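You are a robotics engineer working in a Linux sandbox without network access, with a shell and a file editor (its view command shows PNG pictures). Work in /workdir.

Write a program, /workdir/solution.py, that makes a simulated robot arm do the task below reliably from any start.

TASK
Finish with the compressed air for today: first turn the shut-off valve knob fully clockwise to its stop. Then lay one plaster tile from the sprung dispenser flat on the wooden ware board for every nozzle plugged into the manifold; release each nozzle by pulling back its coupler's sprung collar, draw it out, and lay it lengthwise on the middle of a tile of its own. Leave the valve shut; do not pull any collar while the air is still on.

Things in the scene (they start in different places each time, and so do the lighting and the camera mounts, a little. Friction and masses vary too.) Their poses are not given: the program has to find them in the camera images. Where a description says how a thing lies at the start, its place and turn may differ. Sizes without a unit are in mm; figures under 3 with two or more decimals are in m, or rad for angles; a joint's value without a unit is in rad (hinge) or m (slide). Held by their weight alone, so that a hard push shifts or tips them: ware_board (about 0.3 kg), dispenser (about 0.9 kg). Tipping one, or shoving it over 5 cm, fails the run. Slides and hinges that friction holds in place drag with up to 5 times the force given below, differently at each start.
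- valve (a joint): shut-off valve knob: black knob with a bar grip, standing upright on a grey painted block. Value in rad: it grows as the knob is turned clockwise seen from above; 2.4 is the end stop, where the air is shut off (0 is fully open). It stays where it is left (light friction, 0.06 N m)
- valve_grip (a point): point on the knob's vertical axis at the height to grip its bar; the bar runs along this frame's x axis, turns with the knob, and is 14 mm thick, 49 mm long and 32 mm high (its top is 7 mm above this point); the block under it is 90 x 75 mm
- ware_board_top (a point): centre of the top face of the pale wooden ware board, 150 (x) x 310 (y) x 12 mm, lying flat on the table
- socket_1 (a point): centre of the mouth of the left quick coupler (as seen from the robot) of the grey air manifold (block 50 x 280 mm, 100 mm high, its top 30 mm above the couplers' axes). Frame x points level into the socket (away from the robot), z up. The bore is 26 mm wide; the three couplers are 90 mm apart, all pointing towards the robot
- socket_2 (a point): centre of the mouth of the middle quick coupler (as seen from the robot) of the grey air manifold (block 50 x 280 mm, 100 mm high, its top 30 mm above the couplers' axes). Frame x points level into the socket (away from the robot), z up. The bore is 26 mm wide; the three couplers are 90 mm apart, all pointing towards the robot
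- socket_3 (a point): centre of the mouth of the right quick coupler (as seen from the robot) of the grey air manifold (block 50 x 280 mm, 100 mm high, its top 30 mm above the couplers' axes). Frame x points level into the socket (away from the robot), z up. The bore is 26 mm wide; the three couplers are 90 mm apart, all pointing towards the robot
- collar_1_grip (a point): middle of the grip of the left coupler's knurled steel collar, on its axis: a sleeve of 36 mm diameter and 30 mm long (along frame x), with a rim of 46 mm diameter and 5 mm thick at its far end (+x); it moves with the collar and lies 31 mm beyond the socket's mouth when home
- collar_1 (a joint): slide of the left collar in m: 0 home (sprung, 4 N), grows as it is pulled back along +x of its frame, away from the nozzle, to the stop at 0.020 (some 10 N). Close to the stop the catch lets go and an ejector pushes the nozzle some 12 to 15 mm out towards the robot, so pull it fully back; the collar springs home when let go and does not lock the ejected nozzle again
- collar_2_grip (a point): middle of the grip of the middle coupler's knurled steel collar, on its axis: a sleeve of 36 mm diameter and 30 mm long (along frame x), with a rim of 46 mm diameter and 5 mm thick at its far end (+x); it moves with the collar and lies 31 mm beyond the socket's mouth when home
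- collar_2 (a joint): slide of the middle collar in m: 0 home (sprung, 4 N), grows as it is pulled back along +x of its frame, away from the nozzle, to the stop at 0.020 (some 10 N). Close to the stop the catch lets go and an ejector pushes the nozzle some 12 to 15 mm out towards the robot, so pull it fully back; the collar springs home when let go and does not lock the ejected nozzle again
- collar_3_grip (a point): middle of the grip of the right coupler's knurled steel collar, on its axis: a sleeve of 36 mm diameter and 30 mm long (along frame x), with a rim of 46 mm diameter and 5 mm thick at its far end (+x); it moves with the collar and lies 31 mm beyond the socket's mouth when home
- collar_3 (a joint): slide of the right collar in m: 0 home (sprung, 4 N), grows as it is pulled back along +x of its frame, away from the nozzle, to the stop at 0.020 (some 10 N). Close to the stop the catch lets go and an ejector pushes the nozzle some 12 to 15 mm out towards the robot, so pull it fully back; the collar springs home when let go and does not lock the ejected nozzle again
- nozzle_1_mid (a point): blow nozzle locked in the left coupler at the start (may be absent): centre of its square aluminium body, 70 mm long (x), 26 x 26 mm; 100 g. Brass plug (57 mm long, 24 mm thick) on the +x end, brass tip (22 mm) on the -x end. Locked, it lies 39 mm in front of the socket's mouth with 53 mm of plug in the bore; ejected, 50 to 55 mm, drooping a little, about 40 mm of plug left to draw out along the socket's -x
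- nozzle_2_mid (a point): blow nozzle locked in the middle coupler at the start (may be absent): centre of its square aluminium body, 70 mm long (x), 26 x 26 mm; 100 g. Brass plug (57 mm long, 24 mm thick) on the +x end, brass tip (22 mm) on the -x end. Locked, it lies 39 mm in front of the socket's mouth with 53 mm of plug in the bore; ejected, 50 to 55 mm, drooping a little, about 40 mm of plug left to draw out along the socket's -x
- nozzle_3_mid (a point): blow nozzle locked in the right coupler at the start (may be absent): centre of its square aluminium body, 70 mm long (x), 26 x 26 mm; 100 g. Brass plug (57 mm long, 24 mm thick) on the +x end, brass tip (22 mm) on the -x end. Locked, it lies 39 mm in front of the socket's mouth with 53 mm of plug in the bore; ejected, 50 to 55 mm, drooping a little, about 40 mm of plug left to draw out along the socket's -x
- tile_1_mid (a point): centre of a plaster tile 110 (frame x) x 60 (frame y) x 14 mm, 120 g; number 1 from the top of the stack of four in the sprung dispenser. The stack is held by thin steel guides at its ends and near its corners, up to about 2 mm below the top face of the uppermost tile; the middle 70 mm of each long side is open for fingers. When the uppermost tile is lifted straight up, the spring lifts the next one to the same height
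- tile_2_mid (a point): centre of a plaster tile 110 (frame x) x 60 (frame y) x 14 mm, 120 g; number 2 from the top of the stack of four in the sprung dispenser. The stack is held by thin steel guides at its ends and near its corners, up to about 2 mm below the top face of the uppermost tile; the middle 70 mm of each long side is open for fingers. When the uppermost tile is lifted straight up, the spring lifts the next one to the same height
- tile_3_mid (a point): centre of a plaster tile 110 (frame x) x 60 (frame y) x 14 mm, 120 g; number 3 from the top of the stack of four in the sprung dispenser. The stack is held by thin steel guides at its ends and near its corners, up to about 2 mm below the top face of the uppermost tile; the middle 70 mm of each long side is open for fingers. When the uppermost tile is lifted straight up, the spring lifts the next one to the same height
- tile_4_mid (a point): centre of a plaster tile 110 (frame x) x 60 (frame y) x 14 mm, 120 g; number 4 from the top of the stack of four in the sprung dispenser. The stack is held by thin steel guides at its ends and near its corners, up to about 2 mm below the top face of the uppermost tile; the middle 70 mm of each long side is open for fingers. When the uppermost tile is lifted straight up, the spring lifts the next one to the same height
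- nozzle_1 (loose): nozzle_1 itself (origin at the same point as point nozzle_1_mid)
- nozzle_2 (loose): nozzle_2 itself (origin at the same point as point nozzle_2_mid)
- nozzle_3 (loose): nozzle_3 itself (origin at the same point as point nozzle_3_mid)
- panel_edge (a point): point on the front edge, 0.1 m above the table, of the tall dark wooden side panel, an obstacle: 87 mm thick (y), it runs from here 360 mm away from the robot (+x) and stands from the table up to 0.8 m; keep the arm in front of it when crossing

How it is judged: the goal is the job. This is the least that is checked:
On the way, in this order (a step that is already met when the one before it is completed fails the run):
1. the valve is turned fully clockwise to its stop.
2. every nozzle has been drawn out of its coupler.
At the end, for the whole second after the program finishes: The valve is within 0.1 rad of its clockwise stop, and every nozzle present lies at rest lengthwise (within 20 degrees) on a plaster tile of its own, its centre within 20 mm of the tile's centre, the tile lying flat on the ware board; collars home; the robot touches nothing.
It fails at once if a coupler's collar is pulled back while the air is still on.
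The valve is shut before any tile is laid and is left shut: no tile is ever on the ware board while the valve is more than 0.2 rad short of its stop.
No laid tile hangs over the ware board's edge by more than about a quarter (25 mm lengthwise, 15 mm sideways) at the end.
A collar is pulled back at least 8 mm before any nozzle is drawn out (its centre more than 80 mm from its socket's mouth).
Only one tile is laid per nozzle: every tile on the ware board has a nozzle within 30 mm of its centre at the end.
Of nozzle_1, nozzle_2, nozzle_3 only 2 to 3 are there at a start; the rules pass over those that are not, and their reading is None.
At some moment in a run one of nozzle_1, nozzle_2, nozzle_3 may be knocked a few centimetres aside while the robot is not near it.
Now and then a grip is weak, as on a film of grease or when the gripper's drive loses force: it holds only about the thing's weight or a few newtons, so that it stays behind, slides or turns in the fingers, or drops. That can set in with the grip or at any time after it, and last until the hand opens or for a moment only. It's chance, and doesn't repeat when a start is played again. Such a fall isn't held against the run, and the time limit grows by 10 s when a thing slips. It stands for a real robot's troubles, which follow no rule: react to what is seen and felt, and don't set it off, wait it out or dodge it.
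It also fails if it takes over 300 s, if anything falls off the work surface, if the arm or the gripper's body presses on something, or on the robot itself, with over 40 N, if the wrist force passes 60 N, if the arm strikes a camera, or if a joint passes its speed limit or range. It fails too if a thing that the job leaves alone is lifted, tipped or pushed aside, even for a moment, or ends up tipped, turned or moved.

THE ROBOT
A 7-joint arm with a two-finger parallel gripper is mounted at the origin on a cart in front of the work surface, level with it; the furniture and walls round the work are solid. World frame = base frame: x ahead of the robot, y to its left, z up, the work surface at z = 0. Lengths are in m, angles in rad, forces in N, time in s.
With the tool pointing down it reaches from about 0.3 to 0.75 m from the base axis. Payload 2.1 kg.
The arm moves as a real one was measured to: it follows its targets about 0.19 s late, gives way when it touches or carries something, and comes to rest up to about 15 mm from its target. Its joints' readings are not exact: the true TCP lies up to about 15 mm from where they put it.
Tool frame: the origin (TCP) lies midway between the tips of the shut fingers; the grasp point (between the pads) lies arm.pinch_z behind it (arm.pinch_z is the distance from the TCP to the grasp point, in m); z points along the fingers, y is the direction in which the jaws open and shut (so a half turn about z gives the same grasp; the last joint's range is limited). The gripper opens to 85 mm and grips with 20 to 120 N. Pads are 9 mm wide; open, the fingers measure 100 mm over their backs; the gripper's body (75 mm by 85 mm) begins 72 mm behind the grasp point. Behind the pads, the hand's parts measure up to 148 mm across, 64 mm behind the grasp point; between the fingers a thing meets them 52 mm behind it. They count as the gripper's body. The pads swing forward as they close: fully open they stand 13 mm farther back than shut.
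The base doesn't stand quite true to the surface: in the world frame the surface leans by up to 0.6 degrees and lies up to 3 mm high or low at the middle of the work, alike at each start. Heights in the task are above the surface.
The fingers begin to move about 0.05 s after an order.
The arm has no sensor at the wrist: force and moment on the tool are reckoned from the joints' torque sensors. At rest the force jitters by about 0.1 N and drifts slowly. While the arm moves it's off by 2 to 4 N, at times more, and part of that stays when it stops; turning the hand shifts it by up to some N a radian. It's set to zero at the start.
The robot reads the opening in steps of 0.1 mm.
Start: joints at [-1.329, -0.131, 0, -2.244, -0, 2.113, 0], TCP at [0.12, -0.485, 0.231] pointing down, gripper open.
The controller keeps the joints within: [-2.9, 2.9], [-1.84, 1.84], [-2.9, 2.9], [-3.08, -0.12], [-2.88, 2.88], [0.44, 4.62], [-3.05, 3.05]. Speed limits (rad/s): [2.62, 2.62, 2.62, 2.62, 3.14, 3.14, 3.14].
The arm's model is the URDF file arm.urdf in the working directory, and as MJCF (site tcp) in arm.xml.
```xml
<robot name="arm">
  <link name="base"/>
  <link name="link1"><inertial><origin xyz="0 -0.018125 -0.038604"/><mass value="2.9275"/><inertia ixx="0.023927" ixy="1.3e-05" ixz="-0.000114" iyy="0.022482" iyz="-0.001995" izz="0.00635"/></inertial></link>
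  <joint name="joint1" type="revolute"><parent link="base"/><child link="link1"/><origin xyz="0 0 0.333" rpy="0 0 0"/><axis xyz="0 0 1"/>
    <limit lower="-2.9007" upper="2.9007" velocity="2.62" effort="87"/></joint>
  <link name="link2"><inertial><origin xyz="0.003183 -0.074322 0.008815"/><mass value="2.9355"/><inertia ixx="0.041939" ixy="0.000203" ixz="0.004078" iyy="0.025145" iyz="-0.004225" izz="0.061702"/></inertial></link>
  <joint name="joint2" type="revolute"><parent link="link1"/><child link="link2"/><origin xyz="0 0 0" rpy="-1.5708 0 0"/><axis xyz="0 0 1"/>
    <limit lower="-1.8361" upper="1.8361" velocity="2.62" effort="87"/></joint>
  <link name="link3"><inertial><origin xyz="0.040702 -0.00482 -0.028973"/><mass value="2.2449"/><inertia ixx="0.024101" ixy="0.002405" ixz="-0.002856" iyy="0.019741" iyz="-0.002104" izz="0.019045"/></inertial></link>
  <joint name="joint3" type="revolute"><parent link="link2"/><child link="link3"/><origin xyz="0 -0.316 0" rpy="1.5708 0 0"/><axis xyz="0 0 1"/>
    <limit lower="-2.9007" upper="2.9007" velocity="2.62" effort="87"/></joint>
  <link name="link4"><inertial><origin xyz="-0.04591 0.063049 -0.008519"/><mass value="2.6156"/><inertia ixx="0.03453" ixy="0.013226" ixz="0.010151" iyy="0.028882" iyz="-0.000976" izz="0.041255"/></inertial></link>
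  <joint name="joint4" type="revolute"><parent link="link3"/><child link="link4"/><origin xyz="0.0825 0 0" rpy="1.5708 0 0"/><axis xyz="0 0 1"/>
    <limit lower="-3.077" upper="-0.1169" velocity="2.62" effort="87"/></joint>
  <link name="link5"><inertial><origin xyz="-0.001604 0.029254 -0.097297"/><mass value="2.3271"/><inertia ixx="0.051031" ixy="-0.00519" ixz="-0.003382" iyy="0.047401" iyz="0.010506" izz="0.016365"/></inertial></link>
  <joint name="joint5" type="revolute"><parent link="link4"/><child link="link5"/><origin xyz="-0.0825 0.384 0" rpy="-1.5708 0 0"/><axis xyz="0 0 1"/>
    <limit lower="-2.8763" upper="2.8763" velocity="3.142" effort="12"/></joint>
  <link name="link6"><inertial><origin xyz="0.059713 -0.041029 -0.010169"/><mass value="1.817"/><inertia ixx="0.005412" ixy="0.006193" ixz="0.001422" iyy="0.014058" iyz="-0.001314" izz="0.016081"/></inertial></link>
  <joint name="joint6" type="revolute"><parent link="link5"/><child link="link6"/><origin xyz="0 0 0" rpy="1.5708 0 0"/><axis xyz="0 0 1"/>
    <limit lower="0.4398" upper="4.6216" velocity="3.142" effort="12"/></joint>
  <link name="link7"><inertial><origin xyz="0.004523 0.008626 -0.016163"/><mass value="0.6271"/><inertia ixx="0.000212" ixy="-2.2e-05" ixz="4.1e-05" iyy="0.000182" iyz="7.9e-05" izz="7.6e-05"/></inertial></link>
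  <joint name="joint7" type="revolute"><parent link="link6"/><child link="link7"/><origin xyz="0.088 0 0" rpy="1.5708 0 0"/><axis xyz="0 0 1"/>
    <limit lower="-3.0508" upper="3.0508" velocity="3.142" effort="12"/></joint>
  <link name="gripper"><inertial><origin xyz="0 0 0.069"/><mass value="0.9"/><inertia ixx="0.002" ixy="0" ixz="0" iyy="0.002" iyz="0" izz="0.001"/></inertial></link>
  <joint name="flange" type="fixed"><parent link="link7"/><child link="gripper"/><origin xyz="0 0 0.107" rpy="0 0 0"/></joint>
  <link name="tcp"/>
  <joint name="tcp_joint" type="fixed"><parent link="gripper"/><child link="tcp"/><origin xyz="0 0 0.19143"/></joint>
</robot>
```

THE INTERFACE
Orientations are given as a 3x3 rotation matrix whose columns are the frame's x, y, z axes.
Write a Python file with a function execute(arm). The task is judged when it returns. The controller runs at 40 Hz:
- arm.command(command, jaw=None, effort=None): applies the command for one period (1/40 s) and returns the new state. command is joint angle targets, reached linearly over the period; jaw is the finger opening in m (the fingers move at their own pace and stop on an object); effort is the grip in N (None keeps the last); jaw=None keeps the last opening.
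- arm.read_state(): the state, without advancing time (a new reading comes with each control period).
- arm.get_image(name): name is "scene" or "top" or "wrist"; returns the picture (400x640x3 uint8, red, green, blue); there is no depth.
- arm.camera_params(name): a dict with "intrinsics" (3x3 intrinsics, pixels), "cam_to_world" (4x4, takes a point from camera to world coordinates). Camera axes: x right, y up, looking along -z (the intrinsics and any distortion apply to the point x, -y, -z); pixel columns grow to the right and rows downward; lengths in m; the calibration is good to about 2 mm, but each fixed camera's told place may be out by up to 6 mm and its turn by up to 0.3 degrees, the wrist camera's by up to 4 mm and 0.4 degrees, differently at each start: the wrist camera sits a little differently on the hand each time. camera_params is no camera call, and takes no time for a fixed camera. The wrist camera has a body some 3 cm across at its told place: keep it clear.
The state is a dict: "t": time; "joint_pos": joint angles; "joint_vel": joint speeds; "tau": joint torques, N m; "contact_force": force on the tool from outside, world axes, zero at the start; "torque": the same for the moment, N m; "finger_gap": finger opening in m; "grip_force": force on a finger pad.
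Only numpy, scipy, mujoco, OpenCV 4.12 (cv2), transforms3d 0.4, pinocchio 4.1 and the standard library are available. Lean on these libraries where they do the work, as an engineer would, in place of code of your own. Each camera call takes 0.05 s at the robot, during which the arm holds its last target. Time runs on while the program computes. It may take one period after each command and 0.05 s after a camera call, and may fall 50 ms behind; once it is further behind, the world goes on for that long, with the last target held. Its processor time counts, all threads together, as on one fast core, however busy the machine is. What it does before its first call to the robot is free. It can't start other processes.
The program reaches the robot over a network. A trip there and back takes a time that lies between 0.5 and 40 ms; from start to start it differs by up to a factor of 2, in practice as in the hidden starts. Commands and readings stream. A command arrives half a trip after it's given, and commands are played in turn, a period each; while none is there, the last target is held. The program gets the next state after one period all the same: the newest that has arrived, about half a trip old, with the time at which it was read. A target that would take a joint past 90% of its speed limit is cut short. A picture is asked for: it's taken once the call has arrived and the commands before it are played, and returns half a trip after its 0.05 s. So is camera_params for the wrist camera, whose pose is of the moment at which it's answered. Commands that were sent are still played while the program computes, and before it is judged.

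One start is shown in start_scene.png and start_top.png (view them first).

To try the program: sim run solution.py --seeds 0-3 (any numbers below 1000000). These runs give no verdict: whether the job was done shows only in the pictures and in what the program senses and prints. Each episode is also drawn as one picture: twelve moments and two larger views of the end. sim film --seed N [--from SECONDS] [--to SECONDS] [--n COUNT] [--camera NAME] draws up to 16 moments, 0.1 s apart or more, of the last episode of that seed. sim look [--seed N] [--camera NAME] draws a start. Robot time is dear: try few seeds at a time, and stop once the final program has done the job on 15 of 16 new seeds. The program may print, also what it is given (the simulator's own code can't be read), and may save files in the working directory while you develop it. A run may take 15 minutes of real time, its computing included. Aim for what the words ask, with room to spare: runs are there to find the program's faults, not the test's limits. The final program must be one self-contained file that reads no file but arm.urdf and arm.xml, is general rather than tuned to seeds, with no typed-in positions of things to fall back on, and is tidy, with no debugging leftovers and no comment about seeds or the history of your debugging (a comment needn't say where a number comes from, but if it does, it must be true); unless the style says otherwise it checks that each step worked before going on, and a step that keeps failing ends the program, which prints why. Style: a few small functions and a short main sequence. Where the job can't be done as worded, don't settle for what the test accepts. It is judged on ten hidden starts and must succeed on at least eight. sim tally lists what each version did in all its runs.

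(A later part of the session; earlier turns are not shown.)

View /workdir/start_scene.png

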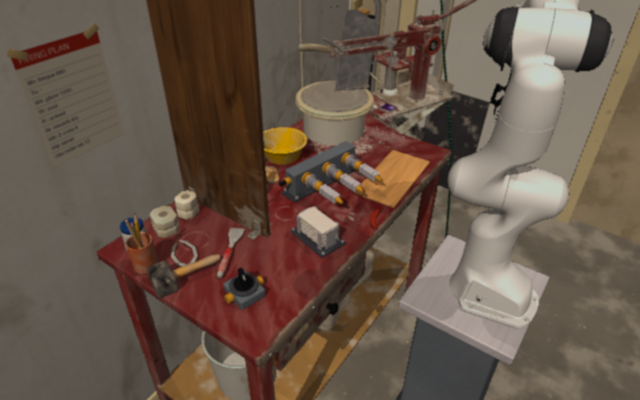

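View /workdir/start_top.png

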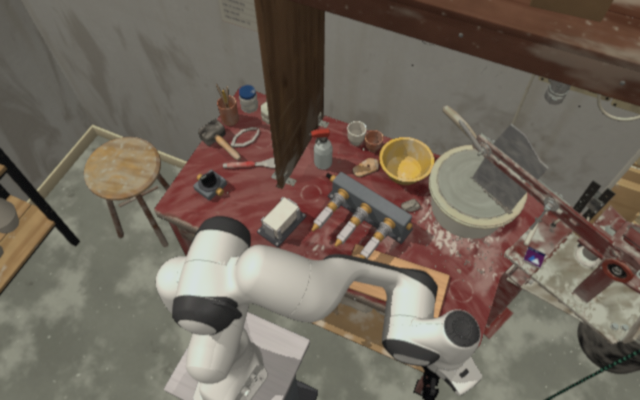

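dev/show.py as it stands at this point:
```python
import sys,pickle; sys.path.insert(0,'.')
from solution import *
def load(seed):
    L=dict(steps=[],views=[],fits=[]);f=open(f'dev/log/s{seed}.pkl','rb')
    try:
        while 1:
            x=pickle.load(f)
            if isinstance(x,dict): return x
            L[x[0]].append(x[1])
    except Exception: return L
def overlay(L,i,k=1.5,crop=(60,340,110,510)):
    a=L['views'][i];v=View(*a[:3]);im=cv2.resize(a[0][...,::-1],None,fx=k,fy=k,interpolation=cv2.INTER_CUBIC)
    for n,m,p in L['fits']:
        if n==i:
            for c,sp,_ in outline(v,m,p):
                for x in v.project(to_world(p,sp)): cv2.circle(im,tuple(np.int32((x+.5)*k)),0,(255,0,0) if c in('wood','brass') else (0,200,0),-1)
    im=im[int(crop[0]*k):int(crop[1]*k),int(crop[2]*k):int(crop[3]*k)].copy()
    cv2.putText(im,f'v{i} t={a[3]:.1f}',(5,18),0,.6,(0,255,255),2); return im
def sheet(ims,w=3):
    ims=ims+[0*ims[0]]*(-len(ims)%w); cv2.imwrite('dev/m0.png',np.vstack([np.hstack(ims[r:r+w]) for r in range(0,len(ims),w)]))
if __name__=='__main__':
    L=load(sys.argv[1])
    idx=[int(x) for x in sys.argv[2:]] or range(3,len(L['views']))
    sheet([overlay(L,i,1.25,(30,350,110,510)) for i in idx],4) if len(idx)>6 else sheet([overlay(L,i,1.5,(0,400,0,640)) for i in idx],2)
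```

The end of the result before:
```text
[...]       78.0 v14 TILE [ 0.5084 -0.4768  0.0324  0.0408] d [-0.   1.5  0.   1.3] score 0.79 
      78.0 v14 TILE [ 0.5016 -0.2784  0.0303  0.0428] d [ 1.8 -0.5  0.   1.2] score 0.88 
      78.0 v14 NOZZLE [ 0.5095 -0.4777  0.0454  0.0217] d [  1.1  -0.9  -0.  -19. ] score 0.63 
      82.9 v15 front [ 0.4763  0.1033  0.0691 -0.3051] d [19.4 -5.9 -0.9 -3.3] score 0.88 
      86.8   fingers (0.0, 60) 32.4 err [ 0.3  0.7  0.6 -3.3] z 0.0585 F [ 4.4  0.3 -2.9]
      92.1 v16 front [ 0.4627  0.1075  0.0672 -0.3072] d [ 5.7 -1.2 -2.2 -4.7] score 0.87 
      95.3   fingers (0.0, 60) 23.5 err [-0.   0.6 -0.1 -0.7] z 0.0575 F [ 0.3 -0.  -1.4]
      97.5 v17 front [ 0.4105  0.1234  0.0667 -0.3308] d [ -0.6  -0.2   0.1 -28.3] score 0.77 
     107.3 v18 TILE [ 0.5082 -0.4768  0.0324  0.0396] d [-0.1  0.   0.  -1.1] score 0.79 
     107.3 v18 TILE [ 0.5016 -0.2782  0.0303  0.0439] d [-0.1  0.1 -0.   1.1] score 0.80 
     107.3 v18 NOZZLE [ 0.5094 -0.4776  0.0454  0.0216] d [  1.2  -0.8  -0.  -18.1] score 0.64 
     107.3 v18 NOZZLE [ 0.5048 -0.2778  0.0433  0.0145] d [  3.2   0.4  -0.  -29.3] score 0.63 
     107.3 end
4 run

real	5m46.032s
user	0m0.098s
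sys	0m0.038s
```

```bash
cd /workdir; python - <<'E'
import sys; sys.path.insert(0,'dev')
from show import *
L={s:load(s) for s in (2,3,9,16)}
c=(70,300,130,470)
sheet([overlay(L[s],i,1.8,c) for s,i in ((2,14),(2,15),(2,16),(2,21),(3,18),(9,24),(16,18),(9,3))]+[overlay(L[3],4,1.8,(20,250,200,540))])
E
grep -E "mount|halt" dev/last.txt | head -40
```

View /workdir/dev/m0.png

```text
    mount [-3.9919  0.9817  1.7901]
      18.8   halt [0.4273 0.4472 0.0511 0.6276]
      34.4   halt [ 0.4761 -0.4611  0.0195  0.114 ]
      49.9   halt [ 0.4531 -0.2619  0.0175  0.1147]
     114.7   halt [ 0.4654 -0.2612  0.0344  0.1136]
    mount [-0.8712  0.6302  4.3348]
      19.4   halt [0.4768 0.3265 0.0563 0.5302]
      34.4   halt [ 0.5514 -0.5028  0.0194 -0.0467]
      49.1   halt [ 0.5605 -0.3032  0.0196 -0.0472]
      72.7   halt [ 0.5631 -0.5035  0.0402 -0.047 ]
      97.7   halt [ 0.575  -0.3079  0.0385 -0.0436]
    mount [-0.9311  2.0838  3.6941]
      19.8   halt [0.4858 0.2542 0.0529 1.259 ]
      37.7   halt [ 0.4813 -0.3898  0.0173 -0.0392]
      55.3   halt [ 0.4843 -0.3122  0.017  -0.0393]
      78.6   halt [ 0.4904 -0.3904  0.0353 -0.0413]
      98.6   halt [ 0.4872 -0.2348  0.016  -0.0377]
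     121.9   halt [ 0.4943 -0.3122  0.0347 -0.0437]
     146.9   halt [ 0.4976 -0.2353  0.035  -0.0393]
    mount [-2.9826 -0.1869  4.7624]
      19.5   halt [0.4    0.346  0.0519 0.63  ]
      34.9   halt [ 0.5091 -0.4788  0.0185  0.0422]
      50.6   halt [ 0.5004 -0.2784  0.0158  0.0425]
      74.8   halt [ 0.5202 -0.4782  0.0355  0.0388]
     104.1   halt [ 0.513  -0.2784  0.0353  0.0409]
```

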